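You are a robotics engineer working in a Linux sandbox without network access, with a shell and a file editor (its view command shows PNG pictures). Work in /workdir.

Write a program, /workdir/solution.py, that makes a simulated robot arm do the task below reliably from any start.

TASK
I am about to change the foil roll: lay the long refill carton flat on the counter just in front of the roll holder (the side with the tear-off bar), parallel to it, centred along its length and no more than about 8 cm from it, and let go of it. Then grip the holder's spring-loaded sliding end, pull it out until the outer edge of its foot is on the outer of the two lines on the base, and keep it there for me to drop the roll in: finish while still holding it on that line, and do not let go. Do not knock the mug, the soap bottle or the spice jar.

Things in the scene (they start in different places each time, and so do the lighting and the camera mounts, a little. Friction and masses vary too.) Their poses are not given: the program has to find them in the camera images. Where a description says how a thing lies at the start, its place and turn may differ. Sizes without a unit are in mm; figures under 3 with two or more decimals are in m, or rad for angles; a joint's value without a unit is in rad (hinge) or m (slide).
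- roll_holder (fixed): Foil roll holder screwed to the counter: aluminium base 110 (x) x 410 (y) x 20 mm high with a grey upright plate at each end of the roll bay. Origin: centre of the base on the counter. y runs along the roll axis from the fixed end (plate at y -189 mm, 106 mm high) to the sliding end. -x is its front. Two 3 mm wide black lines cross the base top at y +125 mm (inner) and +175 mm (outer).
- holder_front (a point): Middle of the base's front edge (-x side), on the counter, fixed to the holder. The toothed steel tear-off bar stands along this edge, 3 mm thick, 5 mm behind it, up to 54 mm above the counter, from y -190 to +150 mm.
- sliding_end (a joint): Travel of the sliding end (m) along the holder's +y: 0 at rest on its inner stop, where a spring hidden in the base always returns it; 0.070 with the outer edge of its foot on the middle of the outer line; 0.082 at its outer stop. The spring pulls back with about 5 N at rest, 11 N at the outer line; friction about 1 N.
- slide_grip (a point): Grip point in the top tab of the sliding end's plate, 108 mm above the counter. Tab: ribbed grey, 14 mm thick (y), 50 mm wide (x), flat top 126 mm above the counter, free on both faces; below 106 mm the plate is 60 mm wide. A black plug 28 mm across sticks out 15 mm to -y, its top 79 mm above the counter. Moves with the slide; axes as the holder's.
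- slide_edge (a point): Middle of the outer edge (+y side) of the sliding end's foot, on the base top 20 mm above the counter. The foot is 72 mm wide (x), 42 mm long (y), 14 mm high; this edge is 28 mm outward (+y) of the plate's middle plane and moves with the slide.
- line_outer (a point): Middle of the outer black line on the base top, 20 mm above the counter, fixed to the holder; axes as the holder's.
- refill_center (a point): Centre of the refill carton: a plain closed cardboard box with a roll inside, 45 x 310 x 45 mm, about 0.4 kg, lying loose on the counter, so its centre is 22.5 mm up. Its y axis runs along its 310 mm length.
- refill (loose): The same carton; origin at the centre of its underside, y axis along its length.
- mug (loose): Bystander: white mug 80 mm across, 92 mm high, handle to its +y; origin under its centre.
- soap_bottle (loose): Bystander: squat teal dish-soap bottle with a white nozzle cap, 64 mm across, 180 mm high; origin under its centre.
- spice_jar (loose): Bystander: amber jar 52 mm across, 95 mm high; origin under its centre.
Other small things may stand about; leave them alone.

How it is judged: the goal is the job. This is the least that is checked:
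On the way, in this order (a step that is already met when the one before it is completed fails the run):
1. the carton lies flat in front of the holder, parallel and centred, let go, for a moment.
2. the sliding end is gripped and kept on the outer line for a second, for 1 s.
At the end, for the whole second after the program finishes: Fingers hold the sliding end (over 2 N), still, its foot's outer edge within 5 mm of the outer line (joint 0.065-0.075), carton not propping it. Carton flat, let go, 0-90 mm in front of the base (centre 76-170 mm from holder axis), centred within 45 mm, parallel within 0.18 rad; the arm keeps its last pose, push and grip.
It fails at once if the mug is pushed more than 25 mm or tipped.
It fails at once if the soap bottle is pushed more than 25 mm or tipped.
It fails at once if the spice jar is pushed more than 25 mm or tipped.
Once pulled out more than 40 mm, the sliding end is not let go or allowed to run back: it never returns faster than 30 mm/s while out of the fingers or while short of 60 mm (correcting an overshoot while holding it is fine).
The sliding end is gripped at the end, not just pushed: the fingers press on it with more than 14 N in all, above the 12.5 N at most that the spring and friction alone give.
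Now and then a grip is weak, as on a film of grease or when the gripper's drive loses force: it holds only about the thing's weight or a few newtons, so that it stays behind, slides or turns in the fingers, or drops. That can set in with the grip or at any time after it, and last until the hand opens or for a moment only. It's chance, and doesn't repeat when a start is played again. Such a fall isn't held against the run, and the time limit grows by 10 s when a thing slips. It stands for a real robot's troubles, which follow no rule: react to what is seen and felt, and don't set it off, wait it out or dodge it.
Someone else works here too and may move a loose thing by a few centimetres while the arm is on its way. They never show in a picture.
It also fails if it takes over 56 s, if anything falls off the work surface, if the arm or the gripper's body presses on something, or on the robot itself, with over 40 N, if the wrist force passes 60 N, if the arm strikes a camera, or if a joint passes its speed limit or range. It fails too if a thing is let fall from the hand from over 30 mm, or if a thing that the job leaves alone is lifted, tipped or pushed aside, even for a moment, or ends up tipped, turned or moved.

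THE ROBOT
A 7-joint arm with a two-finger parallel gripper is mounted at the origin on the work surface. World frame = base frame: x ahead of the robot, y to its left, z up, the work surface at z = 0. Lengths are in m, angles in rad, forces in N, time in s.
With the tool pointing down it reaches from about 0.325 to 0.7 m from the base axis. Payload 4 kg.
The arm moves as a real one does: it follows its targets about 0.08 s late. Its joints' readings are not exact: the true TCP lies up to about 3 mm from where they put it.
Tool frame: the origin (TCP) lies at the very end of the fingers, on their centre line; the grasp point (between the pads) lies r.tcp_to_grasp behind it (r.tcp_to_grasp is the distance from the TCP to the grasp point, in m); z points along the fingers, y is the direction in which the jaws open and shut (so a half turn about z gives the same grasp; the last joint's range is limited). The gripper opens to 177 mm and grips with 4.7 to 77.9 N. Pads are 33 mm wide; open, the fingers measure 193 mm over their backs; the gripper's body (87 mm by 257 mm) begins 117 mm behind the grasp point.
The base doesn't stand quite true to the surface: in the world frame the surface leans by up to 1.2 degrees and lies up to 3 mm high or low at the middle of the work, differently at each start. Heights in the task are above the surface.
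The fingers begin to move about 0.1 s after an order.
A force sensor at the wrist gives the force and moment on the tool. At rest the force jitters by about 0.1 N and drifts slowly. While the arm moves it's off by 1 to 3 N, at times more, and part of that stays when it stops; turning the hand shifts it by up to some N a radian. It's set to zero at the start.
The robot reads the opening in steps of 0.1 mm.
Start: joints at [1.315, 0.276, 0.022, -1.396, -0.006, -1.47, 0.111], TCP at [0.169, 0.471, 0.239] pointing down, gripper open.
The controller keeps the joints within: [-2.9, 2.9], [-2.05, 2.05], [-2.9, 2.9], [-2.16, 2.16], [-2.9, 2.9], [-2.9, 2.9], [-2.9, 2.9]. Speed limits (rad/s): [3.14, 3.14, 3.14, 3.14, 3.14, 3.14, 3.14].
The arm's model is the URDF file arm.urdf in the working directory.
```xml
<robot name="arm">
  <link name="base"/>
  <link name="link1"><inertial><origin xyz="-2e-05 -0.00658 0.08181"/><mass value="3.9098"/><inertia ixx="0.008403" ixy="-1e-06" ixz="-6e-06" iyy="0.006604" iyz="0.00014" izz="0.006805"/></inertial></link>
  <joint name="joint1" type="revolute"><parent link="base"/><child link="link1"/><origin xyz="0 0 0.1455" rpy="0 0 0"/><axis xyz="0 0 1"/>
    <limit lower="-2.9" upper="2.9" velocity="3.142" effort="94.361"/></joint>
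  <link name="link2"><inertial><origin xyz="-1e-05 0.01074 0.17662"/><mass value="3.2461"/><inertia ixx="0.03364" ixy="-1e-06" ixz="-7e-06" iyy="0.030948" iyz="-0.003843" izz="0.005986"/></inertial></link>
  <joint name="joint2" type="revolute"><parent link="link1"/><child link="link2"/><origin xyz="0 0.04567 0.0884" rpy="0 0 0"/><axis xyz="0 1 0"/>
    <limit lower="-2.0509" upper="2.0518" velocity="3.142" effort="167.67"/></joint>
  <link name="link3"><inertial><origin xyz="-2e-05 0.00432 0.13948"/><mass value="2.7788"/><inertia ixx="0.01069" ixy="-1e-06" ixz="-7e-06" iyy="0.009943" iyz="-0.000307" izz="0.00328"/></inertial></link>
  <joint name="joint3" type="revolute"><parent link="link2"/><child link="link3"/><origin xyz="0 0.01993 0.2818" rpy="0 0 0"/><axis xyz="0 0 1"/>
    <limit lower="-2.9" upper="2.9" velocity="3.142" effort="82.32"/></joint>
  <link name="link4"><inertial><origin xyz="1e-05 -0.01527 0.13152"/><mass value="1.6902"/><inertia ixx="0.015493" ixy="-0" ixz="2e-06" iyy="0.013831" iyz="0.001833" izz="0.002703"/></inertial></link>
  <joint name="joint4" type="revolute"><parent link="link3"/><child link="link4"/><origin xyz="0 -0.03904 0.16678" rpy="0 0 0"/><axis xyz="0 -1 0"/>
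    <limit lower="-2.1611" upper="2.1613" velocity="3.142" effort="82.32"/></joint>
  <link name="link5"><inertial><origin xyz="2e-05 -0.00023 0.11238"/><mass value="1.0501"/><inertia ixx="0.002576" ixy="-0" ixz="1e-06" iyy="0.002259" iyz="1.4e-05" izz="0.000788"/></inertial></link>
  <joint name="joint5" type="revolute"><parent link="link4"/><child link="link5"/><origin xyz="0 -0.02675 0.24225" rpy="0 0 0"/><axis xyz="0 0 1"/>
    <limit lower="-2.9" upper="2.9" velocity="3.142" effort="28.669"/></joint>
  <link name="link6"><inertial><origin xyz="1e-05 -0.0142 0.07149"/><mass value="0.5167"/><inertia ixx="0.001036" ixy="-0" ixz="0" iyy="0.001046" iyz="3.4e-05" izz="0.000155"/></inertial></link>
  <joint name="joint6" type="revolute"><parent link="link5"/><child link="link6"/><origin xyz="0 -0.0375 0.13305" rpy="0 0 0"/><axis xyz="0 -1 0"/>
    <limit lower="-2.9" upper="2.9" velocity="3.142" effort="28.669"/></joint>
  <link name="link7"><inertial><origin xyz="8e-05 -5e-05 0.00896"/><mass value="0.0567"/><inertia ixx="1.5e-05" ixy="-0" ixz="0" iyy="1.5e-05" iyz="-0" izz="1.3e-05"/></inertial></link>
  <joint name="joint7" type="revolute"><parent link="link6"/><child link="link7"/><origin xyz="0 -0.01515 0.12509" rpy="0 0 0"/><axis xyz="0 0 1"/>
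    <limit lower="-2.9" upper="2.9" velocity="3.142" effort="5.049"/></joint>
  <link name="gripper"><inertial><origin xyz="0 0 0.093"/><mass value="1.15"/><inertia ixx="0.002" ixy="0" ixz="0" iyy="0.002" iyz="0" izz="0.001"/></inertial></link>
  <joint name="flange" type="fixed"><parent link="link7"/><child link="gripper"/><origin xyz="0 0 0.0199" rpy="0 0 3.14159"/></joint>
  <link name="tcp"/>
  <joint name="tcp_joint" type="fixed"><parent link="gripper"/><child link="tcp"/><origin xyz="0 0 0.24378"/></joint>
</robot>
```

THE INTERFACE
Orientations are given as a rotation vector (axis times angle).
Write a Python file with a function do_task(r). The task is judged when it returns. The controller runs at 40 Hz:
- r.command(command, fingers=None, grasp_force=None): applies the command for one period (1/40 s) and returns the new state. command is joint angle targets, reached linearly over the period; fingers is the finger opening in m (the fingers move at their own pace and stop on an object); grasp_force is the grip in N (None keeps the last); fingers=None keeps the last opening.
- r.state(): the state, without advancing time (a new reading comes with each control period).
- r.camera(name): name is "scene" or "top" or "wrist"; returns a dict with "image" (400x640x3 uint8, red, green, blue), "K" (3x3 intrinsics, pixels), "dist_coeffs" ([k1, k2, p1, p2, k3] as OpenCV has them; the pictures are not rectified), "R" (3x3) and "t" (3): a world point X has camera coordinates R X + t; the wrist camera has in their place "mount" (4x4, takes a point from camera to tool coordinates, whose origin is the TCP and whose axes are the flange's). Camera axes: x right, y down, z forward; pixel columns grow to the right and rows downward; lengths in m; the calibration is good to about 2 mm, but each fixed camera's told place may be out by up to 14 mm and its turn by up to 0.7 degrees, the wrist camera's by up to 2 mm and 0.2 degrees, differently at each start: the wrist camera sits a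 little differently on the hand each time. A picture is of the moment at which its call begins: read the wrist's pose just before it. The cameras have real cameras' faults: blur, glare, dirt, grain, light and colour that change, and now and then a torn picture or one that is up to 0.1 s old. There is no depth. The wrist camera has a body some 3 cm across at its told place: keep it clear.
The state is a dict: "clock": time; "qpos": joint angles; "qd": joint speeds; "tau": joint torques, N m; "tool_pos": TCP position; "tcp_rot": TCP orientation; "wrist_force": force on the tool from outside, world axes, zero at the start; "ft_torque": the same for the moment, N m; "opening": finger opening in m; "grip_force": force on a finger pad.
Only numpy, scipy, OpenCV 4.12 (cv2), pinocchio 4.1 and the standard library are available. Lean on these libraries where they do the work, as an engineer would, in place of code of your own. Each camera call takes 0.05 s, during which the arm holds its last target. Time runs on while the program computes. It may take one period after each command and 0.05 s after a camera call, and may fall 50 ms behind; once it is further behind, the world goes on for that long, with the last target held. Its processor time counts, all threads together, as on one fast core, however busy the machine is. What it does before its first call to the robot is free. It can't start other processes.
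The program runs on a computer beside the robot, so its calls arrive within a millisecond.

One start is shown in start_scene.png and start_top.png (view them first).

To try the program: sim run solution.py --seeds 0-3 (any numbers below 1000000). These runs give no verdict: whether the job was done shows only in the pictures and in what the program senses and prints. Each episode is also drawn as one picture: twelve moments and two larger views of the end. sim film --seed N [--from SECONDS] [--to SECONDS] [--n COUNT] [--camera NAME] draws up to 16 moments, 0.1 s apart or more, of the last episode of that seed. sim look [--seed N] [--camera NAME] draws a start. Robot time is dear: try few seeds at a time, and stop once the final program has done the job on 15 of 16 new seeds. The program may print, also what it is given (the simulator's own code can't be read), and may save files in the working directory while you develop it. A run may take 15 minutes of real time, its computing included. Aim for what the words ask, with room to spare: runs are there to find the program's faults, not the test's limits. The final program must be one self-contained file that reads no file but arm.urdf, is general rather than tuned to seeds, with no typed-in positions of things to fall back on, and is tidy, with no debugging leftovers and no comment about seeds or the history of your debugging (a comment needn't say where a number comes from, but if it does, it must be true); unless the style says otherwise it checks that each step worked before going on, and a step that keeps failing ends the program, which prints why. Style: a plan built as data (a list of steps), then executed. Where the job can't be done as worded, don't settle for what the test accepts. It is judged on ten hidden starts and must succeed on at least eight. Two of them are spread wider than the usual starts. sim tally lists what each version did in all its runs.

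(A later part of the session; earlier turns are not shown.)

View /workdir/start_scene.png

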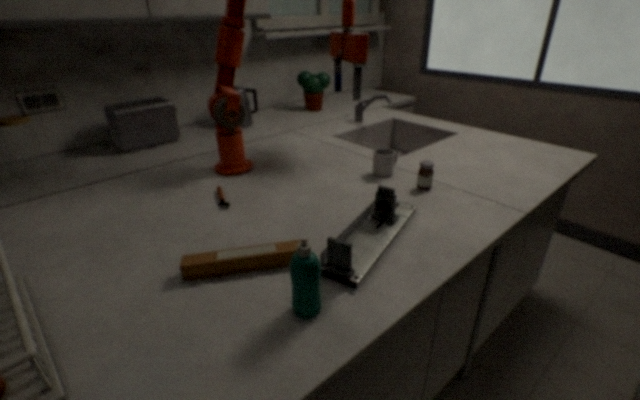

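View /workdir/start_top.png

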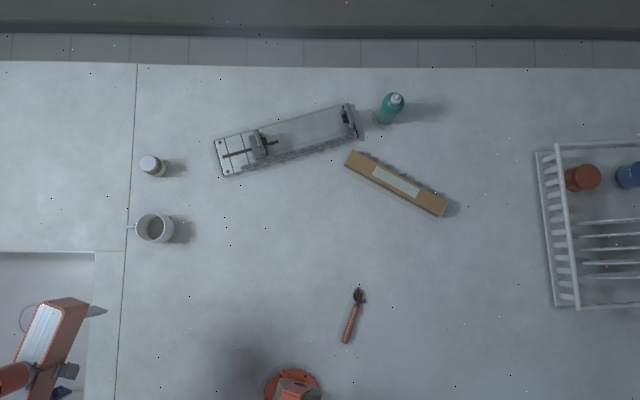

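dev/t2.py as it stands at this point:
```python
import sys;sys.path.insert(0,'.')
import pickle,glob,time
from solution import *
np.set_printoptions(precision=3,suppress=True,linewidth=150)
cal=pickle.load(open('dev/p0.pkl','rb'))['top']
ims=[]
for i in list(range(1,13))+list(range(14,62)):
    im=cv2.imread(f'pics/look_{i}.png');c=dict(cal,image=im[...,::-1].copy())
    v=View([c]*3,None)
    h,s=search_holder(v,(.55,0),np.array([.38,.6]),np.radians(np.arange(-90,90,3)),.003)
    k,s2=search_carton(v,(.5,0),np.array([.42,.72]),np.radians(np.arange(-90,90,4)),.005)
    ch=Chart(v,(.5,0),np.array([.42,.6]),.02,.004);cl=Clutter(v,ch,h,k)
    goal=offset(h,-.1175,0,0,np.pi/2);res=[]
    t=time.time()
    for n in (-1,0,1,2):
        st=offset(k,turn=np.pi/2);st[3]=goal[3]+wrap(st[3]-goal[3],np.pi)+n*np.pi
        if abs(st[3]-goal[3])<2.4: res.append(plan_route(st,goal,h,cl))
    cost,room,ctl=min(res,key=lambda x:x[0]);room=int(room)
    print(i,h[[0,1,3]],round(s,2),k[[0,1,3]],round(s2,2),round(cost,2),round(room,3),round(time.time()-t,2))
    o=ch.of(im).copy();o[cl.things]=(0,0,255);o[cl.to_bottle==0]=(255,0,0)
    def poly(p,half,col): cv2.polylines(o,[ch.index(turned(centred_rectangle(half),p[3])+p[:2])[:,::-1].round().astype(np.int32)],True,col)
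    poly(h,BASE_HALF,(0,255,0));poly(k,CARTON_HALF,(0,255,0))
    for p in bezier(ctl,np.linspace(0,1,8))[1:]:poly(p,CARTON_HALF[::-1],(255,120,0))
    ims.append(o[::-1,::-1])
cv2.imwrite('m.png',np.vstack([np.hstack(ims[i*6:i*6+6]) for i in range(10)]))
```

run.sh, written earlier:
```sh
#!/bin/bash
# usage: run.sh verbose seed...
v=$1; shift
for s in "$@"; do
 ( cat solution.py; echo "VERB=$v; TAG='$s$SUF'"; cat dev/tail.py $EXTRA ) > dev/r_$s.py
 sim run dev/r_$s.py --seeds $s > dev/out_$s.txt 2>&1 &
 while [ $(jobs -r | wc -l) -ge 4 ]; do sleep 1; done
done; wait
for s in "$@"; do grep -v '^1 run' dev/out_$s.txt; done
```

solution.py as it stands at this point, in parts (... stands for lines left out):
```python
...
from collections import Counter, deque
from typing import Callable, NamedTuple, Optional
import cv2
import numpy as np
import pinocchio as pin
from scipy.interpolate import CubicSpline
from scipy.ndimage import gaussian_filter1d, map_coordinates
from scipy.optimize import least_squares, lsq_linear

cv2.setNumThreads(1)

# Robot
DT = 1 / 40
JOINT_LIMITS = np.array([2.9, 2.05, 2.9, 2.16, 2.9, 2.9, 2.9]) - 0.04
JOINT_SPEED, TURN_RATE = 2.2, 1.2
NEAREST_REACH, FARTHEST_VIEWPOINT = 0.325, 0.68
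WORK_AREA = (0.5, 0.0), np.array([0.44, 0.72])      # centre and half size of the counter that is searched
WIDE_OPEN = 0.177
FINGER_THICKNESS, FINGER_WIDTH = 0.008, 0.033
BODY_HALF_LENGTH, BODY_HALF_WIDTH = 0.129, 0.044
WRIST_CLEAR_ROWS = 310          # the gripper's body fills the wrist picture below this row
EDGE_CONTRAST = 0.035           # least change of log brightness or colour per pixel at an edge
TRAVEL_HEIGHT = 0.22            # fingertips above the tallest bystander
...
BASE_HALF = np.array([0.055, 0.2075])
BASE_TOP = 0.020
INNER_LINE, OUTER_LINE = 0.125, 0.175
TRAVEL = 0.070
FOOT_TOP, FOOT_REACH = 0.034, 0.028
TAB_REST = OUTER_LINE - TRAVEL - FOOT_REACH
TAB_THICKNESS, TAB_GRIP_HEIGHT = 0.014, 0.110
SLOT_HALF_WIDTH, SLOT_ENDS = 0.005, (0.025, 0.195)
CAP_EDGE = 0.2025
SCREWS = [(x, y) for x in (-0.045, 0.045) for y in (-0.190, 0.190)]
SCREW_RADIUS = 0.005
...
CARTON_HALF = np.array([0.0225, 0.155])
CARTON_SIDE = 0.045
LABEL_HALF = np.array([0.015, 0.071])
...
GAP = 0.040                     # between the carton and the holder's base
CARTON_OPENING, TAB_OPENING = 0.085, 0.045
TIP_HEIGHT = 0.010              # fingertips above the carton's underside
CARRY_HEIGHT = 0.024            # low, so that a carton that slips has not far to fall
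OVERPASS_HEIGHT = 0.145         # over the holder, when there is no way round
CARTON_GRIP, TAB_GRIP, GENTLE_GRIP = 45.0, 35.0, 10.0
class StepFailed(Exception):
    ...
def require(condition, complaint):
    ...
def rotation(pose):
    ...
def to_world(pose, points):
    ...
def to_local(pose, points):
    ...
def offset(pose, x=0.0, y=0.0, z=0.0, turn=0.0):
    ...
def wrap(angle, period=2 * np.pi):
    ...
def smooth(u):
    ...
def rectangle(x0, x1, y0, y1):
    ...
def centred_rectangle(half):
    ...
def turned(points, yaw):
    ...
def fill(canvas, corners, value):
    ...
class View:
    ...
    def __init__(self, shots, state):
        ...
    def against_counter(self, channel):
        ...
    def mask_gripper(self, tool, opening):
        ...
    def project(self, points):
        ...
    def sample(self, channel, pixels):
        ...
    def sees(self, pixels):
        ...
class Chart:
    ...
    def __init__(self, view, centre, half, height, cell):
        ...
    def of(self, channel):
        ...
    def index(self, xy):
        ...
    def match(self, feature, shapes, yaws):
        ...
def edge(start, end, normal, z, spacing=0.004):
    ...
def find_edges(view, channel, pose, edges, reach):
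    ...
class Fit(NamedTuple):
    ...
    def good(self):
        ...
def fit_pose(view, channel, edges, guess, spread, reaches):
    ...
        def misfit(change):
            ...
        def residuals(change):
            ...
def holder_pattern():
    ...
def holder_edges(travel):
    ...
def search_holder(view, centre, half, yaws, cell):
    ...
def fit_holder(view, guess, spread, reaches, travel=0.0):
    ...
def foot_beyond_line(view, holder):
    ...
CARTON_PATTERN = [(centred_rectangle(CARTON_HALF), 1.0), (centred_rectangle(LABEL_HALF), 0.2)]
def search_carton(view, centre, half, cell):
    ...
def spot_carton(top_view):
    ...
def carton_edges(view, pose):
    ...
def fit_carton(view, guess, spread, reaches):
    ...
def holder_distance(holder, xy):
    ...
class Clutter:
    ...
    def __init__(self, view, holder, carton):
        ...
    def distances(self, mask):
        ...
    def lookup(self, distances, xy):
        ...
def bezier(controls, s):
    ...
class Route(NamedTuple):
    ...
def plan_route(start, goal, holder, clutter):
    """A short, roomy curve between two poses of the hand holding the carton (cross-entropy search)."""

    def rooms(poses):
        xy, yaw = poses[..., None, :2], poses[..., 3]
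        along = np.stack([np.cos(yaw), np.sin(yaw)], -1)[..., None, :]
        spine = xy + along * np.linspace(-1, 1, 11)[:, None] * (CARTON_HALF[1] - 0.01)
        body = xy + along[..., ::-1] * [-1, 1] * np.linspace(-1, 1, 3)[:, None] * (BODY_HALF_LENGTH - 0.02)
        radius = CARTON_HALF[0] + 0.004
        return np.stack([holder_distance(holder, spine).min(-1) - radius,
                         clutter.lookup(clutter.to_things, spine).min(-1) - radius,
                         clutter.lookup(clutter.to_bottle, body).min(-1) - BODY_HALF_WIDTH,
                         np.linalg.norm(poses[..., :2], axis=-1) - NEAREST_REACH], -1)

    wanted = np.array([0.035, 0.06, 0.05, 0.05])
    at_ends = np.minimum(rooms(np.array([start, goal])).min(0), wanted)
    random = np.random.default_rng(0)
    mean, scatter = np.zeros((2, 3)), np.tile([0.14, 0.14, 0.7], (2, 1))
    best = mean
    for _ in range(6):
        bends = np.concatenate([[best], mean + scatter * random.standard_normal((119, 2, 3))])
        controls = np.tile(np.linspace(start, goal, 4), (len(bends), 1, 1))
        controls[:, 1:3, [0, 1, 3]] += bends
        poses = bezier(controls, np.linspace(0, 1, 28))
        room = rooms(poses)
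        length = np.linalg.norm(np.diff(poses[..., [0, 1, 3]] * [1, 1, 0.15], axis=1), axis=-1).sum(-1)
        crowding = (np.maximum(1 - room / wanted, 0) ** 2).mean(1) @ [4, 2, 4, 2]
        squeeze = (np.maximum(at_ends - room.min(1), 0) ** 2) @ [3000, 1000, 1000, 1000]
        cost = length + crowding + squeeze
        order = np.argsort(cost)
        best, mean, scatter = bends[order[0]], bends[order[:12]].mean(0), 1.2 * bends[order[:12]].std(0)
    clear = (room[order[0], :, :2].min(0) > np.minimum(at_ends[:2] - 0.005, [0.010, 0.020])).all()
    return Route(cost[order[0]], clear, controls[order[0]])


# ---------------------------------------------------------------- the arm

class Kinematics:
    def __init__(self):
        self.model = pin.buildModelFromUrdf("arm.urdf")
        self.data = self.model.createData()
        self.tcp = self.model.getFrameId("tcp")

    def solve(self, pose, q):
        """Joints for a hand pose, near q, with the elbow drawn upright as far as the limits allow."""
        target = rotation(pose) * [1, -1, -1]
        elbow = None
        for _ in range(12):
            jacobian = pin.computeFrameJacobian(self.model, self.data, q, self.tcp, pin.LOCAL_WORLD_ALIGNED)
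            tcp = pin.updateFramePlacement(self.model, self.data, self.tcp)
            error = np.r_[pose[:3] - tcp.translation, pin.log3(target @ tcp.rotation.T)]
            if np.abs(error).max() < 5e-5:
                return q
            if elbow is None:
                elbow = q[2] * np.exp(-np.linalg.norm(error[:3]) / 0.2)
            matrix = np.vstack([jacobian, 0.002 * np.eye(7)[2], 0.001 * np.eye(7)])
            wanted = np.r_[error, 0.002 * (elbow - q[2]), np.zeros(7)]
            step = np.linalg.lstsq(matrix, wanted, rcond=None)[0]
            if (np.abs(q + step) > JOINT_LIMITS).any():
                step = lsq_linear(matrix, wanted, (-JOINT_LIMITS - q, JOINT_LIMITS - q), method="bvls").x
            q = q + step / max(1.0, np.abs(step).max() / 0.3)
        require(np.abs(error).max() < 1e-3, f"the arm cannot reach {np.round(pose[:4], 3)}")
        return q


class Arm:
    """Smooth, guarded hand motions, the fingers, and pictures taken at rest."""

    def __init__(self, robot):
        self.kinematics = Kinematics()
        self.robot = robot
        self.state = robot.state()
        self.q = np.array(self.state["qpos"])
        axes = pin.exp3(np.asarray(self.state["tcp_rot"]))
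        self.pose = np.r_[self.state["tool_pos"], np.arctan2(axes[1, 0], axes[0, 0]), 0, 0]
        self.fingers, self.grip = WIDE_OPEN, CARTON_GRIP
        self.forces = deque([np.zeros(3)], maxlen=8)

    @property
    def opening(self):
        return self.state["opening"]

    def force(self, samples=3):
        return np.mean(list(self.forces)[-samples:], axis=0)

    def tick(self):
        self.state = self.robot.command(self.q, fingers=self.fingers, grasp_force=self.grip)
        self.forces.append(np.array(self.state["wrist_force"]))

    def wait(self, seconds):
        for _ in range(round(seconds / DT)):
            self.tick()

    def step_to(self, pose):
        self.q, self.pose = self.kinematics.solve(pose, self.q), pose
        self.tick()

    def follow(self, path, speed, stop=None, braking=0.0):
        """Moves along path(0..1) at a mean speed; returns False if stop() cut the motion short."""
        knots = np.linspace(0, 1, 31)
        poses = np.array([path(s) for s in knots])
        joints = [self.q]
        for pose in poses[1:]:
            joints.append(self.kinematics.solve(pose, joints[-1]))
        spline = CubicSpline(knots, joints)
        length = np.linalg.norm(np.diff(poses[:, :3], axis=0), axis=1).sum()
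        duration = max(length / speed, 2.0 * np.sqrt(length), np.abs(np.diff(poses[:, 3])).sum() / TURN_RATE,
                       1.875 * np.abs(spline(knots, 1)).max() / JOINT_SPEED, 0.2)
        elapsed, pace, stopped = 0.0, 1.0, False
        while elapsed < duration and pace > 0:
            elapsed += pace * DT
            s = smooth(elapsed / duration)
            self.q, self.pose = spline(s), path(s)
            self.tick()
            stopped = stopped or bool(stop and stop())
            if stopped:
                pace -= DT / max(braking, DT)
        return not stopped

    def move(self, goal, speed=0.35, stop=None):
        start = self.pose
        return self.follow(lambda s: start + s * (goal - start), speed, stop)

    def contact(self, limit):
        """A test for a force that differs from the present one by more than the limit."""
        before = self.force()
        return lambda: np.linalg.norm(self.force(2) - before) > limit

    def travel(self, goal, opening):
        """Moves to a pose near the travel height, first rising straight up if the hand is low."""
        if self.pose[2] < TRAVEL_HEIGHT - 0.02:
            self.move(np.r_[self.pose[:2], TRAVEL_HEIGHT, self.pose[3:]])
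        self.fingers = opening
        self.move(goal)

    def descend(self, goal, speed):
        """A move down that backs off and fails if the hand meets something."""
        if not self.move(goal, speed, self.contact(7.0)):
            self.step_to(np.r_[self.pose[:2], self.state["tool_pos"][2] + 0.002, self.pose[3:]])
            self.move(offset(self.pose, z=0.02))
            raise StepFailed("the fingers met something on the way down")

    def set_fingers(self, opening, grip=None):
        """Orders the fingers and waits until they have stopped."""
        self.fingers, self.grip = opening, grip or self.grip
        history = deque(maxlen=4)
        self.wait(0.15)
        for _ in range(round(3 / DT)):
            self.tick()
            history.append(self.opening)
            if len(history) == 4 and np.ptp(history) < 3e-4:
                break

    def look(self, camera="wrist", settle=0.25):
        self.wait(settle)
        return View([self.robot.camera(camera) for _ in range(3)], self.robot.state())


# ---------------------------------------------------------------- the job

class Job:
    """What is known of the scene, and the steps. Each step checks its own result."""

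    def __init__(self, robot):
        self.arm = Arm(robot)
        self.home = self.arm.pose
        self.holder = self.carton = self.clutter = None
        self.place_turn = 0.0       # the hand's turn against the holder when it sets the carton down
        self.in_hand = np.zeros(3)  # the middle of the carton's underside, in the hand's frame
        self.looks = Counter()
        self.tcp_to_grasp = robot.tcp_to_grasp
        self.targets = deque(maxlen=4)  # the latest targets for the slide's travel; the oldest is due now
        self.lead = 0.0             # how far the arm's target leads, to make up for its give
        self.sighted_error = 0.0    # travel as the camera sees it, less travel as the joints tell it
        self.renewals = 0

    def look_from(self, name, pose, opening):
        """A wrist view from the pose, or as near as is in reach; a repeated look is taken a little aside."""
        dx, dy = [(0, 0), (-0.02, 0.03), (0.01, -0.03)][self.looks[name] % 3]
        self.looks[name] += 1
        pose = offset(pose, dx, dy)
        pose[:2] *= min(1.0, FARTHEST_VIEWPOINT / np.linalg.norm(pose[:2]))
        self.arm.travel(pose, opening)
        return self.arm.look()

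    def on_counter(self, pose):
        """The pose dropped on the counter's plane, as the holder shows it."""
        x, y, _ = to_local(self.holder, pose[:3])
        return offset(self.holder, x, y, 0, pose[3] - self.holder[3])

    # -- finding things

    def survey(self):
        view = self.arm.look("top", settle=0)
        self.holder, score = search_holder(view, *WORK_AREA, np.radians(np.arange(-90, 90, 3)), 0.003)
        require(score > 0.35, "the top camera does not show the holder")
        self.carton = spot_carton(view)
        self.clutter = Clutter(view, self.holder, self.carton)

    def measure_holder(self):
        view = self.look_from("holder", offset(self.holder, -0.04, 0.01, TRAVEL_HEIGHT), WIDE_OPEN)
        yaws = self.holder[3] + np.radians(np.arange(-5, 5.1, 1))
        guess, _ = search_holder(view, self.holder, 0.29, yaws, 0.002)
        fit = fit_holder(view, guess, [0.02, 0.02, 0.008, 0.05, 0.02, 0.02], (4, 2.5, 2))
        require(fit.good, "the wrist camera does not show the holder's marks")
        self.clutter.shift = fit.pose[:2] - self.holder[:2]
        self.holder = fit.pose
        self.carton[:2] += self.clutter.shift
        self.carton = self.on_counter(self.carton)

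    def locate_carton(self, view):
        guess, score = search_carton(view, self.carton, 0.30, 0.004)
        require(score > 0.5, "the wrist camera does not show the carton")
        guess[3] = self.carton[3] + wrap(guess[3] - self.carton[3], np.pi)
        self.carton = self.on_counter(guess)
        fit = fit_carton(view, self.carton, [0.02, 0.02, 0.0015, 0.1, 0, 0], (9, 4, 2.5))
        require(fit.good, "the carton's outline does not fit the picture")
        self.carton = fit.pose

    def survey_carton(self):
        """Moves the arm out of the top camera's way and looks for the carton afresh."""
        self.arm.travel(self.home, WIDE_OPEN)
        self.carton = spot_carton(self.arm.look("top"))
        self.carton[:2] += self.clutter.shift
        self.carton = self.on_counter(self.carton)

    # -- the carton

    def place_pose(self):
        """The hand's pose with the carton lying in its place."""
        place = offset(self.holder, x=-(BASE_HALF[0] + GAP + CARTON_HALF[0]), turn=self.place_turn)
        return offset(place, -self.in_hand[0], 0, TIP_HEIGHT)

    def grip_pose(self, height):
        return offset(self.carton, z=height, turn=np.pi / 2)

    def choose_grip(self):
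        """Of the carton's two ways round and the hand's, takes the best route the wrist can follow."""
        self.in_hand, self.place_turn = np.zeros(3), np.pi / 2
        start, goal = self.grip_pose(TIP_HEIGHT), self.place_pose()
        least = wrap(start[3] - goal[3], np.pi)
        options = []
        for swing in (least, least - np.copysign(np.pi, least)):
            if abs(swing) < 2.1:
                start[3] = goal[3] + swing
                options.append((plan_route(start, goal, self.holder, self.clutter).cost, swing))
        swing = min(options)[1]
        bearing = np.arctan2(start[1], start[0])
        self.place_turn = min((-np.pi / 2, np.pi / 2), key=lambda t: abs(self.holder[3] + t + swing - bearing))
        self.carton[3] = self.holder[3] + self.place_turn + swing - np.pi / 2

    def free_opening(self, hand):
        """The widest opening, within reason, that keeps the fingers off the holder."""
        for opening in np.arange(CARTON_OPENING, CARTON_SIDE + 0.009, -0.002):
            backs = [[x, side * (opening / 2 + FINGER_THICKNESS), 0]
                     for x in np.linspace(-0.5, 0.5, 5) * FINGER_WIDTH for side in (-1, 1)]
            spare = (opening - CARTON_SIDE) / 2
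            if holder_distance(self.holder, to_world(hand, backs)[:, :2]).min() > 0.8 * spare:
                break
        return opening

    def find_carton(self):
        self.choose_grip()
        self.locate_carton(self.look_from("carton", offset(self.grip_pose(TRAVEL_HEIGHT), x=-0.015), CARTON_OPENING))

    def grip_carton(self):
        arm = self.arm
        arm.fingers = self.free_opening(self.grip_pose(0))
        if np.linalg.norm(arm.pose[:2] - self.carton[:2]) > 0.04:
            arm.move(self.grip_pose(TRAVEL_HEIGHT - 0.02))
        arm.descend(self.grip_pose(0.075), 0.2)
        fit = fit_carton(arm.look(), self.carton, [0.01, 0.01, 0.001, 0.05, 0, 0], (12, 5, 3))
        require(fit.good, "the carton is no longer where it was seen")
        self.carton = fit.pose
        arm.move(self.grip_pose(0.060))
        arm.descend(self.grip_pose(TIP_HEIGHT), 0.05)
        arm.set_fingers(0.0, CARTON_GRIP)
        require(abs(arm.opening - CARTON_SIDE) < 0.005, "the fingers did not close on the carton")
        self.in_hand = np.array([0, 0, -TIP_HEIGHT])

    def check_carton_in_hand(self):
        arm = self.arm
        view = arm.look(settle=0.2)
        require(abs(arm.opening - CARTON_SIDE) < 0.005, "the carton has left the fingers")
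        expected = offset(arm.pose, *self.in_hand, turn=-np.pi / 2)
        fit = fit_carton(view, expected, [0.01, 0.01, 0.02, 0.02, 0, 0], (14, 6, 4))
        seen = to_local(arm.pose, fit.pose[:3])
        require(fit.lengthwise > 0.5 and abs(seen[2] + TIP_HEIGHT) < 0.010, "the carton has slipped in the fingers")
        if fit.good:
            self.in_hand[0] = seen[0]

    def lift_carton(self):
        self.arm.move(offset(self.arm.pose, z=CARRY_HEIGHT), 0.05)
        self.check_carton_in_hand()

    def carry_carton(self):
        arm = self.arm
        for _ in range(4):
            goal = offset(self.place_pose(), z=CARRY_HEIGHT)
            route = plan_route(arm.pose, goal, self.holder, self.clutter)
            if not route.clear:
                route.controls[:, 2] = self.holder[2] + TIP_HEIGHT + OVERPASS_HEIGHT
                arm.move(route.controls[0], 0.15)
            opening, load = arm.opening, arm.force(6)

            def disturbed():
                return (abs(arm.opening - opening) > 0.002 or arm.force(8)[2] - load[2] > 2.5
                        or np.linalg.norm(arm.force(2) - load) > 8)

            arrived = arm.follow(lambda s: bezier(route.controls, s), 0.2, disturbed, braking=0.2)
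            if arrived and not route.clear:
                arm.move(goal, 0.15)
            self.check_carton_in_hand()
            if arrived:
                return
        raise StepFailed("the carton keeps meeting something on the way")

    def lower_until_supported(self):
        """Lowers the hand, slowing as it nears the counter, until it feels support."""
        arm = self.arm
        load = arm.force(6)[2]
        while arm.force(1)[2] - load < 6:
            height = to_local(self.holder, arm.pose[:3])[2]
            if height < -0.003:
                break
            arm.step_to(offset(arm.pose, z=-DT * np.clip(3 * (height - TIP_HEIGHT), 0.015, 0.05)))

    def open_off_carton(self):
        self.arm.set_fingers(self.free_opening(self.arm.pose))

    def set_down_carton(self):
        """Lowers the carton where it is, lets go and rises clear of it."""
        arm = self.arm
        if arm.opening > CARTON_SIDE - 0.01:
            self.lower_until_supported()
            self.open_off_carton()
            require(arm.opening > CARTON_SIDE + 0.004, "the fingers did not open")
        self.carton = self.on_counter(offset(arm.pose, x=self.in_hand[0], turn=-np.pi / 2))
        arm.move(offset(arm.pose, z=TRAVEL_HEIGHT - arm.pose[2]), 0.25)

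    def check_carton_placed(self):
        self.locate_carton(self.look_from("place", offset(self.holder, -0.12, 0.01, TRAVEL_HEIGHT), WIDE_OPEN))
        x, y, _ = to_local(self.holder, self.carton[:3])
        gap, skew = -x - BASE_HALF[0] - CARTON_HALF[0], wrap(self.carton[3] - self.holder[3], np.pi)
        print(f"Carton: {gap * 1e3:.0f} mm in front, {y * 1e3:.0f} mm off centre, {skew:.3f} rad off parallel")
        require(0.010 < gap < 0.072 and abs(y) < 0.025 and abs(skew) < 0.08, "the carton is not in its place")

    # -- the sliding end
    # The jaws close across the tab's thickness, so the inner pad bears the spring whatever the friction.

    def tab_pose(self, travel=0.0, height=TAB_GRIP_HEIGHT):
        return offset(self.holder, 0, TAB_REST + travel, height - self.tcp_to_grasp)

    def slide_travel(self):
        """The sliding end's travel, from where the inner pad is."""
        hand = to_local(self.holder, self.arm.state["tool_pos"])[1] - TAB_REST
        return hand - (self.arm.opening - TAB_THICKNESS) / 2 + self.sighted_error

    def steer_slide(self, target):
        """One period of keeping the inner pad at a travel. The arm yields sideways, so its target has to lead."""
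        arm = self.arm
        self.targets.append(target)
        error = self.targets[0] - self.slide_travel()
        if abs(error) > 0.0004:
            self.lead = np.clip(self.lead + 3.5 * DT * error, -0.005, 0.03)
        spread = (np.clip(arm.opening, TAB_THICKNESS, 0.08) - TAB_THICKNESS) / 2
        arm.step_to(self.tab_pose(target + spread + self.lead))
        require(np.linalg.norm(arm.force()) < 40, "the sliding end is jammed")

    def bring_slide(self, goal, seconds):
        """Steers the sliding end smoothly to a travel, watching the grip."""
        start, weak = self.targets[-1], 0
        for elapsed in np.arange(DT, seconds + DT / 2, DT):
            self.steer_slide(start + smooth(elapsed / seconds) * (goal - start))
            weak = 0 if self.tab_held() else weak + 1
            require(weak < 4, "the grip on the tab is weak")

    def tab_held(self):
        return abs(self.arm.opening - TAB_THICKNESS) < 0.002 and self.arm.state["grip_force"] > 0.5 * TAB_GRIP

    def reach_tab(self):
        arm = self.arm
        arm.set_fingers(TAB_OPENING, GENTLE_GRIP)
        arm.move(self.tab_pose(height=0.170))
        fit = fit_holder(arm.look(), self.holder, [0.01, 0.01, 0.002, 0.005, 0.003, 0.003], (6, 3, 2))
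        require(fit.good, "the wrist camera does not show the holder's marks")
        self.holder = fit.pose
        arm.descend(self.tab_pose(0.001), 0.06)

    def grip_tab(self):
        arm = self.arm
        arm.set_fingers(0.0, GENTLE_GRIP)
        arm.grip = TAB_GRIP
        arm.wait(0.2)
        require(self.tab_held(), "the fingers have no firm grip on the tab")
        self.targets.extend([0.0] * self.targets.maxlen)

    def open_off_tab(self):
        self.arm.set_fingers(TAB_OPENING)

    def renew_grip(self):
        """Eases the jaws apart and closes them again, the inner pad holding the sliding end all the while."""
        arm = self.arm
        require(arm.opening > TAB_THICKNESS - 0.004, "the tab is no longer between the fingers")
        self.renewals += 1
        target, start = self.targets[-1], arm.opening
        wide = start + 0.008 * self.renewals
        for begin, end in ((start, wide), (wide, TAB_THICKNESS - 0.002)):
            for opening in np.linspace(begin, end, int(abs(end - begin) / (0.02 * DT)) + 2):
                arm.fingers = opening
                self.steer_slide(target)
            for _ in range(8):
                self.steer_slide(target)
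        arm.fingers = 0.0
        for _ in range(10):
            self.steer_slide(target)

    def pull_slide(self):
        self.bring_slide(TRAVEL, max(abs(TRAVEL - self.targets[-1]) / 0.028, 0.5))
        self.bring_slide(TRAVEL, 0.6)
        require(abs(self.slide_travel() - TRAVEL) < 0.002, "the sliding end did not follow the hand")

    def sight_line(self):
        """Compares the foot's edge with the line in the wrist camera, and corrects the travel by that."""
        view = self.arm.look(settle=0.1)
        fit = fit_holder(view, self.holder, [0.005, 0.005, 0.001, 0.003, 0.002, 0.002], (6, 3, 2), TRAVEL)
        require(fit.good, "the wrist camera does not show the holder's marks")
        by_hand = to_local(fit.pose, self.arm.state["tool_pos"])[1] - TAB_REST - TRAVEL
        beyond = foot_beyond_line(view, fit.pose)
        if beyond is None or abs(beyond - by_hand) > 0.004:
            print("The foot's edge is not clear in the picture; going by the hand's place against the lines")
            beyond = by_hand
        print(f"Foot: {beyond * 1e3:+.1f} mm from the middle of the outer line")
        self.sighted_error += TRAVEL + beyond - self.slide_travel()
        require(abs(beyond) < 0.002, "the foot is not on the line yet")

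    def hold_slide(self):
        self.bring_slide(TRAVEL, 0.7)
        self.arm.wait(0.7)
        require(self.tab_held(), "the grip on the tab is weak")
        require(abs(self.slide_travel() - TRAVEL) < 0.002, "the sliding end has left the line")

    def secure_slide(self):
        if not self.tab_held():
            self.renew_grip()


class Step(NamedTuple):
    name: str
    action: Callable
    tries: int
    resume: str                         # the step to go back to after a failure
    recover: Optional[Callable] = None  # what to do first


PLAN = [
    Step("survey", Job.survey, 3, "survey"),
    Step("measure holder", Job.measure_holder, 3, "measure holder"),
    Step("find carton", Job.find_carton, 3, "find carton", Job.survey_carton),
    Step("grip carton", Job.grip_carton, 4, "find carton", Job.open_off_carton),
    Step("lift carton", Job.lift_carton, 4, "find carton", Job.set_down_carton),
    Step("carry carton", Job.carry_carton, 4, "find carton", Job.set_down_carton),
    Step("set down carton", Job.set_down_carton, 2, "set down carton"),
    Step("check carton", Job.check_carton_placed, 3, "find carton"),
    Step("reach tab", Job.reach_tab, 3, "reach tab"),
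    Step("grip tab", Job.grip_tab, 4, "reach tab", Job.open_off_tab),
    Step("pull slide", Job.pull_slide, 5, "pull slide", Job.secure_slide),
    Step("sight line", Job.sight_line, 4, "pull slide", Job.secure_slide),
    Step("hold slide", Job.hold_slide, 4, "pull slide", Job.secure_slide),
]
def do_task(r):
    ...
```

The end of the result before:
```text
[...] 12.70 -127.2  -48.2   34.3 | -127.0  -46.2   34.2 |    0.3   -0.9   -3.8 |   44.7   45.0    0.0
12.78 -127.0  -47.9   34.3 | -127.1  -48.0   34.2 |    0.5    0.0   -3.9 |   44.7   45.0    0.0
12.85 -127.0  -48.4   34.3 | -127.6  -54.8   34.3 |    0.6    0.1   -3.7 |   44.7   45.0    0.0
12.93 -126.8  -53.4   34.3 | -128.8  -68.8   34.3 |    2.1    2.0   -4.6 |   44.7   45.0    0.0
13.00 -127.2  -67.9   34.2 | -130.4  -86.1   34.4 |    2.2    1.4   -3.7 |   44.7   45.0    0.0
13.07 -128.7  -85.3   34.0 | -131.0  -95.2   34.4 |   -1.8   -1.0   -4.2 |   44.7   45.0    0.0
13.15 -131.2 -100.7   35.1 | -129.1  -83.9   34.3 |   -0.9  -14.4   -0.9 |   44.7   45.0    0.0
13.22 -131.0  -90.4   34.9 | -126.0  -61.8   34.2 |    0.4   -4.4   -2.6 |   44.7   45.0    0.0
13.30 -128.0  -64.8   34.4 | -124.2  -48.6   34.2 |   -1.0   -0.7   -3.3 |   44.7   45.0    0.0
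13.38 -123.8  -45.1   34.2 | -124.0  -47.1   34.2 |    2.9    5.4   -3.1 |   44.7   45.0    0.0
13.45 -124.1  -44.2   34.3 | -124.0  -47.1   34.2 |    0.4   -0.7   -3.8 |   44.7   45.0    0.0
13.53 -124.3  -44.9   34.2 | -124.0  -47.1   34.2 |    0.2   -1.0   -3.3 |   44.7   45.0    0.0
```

```bash
cd /workdir; python3 - <<'E'
s=open('solution.py').read()
def rep(a,b):
    global s
    assert s.count(a)==1,a
    s=s.replace(a,b)
rep('''        length = np.linalg.norm(np.diff(poses[..., [0, 1, 3]] * [1, 1, 0.15], axis=1), axis=-1).sum(-1)
        crowding = (np.maximum(1 - room / wanted, 0) ** 2).mean(1) @ [4, 2, 4, 2]
        squeeze = (np.maximum(at_ends - room.min(1), 0) ** 2) @ [3000, 1000, 1000, 1000]
        cost = length + crowding + squeeze
''','''        strides = np.linalg.norm(np.diff(poses[..., [0, 1, 3]] * metres, axis=1), axis=-1)
        crowding = (np.maximum(1 - room / wanted, 0) ** 2) @ [8, 4, 8, 4]
        squeeze = (np.maximum(at_ends - room.min(1), 0) ** 2) @ [3000, 1000, 1000, 1000]
        cost = (strides * (1 + crowding[:, 1:])).sum(1) + squeeze + ((bends * metres) ** 2).sum((1, 2))
''')
rep('''    mean, scatter = np.zeros((2, 3)), np.tile([0.14, 0.14, 0.7], (2, 1))
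''','''    metres = np.array([1, 1, CARTON_HALF[1]])       # what x, y and yaw move the carton's ends by
    distance = np.linalg.norm((goal - start)[[0, 1, 3]] * metres)
    mean, scatter = np.zeros((2, 3)), min(0.4 * distance, 0.13) / metres
''')
a=s.index("    def follow(");b=s.index("    def move(self")
s=s[:a]+'''    def follow(self, path, speed, stop=None, braking=0.0):
        """Moves along path(0..1) at no more than a speed; returns False if stop() cut the motion short."""
        times = np.linspace(0, 1, 41)
        poses = np.array([path(smooth(t)) for t in times])
        joints = [self.q]
        for pose in poses[1:]:
            joints.append(self.kinematics.solve(pose, joints[-1]))
        joints, poses = CubicSpline(times, joints), CubicSpline(times, poses)
        duration = max(np.linalg.norm(poses(times, 1)[:, :3], axis=1).max() / speed,
                       np.sqrt(np.linalg.norm(poses(times, 2)[:, :3], axis=1).max() / ACCELERATION),
                       np.sqrt(np.abs(poses(times, 2)[:, 3]).max() / TURN_ACCELERATION),
                       np.abs(joints(times, 1)).max() / JOINT_SPEED, 0.2)
        t, pace, stopped = 0.0, 1.0, False
        while t < 1 and pace > 0:
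            t = min(t + pace * DT / duration, 1.0)
            self.q, self.pose, self.progress = joints(t), poses(t), smooth(t)
            self.tick()
            stopped = stopped or bool(stop and stop())
            if stopped:
                pace -= DT / max(braking, DT)
        return not stopped

'''+s[b:]
rep("JOINT_SPEED, TURN_RATE = 2.2, 1.2","JOINT_SPEED, ACCELERATION, TURN_ACCELERATION = 2.1, 1.4, 7.0")
rep("speed=0.35, stop","speed=0.65, stop")
rep("self.grip_pose(0.075), 0.2)","self.grip_pose(0.075), 0.35)")
rep("self.grip_pose(TIP_HEIGHT), 0.05)","self.grip_pose(TIP_HEIGHT), 0.09)")
rep("z=CARRY_HEIGHT), 0.05)","z=CARRY_HEIGHT), 0.08)")
rep("arm.pose[2]), 0.25)","arm.pose[2]), 0.4)")
rep("self.tab_pose(0.001), 0.06)","self.tab_pose(0.001), 0.10)")
rep("        self.forces = deque([np.zeros(3)], maxlen=8)\n","        self.forces = deque([np.zeros(3)], maxlen=12)\n        self.progress = 0.0         # how far along its path the last motion came\n")
a=s.index("    def carry_carton");b=s.index("    def lower_until")
s=s[:a]+'''    def carry_carton(self):
        """Follows the route, stopping to look at the carton whenever its weight or width seems to change."""
        arm = self.arm
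        goal = offset(self.place_pose(), z=CARRY_HEIGHT)
        route = plan_route(arm.pose, goal, self.holder, self.clutter)
        if not route.clear:
            route.controls[:, 2] = self.holder[2] + TIP_HEIGHT + OVERPASS_HEIGHT
            arm.move(route.controls[0], 0.25)
            self.check_carton_in_hand()
        first_load, done = arm.force(6), 0.0
        while done < 1:
            opening, load = arm.opening, arm.force(6)
            require(np.linalg.norm(load - first_load) < 10, "the carton has met something on the way")

            def disturbed():
                return (abs(arm.opening - opening) > 0.002 or arm.force(12)[2] - load[2] > 2.5
                        or np.linalg.norm(arm.force(3) - load) > 8)

            arm.follow(lambda s: bezier(route.controls, done + s * (1 - done)), 0.3, disturbed, braking=0.2)
            done = 1 - (1 - done) * (1 - arm.progress)
            self.check_carton_in_hand()
        if not route.clear:
            arm.descend(goal, 0.2)

'''+s[b:]
rep("        arm.set_fingers(TAB_OPENING, GENTLE_GRIP)\n","        arm.fingers = TAB_OPENING\n")
rep("        self.holder = fit.pose\n        arm.descend(self.tab","        self.holder = fit.pose\n        require(abs(arm.opening - TAB_OPENING) < 0.02, \"the fingers are not ready for the tab\")\n        arm.descend(self.tab")
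rep("abs(beyond) < 0.002,","abs(beyond) < 0.0012,")
rep('Job.sight_line, 4,','Job.sight_line, 5,')
open('solution.py','w').write(s)
E
python3 dev/t2.py | awk '{print $1,$(NF-2),$(NF-1),$NF}' | paste - - - - - - ; dev/run.sh 0 101 108 109 110 111 112 113 114
```

View /workdir/m.png

```text
seed 101: ran (24.56 s, 0.53 s of it while the program computed)
  peaks (forces smoothed over 0.04 s; joint_speed as a share of its limit): {'wrist_N': 12.45, 'joint_speed': 0.66}
  printed:
    Carton: 44 mm in front, -2 mm off centre, 0.009 rad off parallel
    Foot: -0.9 mm from the middle of the outer line
    Done after 23.3 s: the sliding end is held on the outer line
seed 101 drawn, picture: /workdir/pics/film_21_101.png
seed 108: ran (24.83 s, 0.56 s of it while the program computed)
  peaks (forces smoothed over 0.04 s; joint_speed as a share of its limit): {'wrist_N': 12.33, 'joint_speed': 0.66}; upsets: ['refill was moved 27 mm at 3.6 s']
  printed:
    Carton: 43 mm in front, -2 mm off centre, 0.005 rad off parallel
    Foot: -0.5 mm from the middle of the outer line
    Done after 23.5 s: the sliding end is held on the outer line
seed 108 drawn, picture: /workdir/pics/film_20_108.png
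seed 109: ran (27.62 s, 0.53 s of it while the program computed)
  peaks (forces smoothed over 0.04 s; joint_speed as a share of its limit): {'wrist_N': 13.09, 'joint_speed': 0.66}
  printed:
    Carton: 42 mm in front, -2 mm off centre, 0.004 rad off parallel
    Foot: -1.7 mm from the middle of the outer line
    23.6 s: 'sight line' failed: the foot is not on the line yet
    Foot: -0.3 mm from the middle of the outer line
    Done after 26.3 s: the sliding end is held on the outer line
seed 109 drawn, picture: /workdir/pics/film_19_109.png
seed 110: ran (24.02 s, 0.49 s of it while the program computed)
  peaks (forces smoothed over 0.04 s; joint_speed as a share of its limit): {'wrist_N': 12.28, 'joint_speed': 0.66}
  printed:
    Carton: 42 mm in front, 5 mm off centre, 0.006 rad off parallel
    Foot: +0.2 mm from the middle of the outer line
    Done after 22.7 s: the sliding end is held on the outer line
seed 110 drawn, picture: /workdir/pics/film_22_110.png
seed 111: ran (23.88 s, 0.48 s of it while the program computed)
  peaks (forces smoothed over 0.04 s; joint_speed as a share of its limit): {'wrist_N': 12.52, 'joint_speed': 0.66}
  printed:
    Carton: 43 mm in front, -2 mm off centre, 0.004 rad off parallel
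    Foot: -0.8 mm from the middle of the outer line
    Done after 22.6 s: the sliding end is held on the outer line
seed 111 drawn, picture: /workdir/pics/film_23_111.png
seed 112: ran (27.47 s, 0.54 s of it while the program computed)
  peaks (forces smoothed over 0.04 s; joint_speed as a share of its limit): {'wrist_N': 16.3, 'joint_speed': 0.66}
  printed:
    Carton: 43 mm in front, 3 mm off centre, 0.008 rad off parallel
    Foot: -1.6 mm from the middle of the outer line
    23.4 s: 'sight line' failed: the foot is not on the line yet
    Foot: -0.0 mm from the middle of the outer line
    Done after 26.2 s: the sliding end is held on the outer line
seed 112 drawn, picture: /workdir/pics/film_24_112.png
seed 113: ran (24.84 s, 0.57 s of it while the program computed)
  peaks (forces smoothed over 0.04 s; joint_speed as a share of its limit): {'wrist_N': 12.7, 'joint_speed': 0.66}
  printed:
    Carton: 40 mm in front, -0 mm off centre, 0.003 rad off parallel
    Foot: -1.2 mm from the middle of the outer line
    Done after 23.5 s: the sliding end is held on the outer line
seed 113 drawn, picture: /workdir/pics/film_25_113.png
seed 114: ran (24.76 s, 0.51 s of it while the program computed)
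  peaks (forces smoothed over 0.04 s; joint_speed as a share of its limit): {'wrist_N': 14.56, 'joint_speed': 0.66}
  printed:
    Carton: 43 mm in front, -0 mm off centre, 0.002 rad off parallel
    Foot: -0.6 mm from the middle of the outer line
    Done after 23.5 s: the sliding end is held on the outer line
seed 114 drawn, picture: /workdir/pics/film_26_114.png
Traceback (most recent call last):
  File "/workdir/dev/t2.py", line 11, in <module>
    k,s2=search_carton(v,(.5,0),np.array([.42,.72]),np.radians(np.arange(-90,90,4)),.005)
         ~~~~~~~~~~~~~^^^^^^^^^^^^^^^^^^^^^^^^^^^^^^^^^^^^^^^^^^^^^^^^^^^^^^^^^^^^^^^^^^^
TypeError: search_carton() takes 4 positional arguments but 5 were given
```

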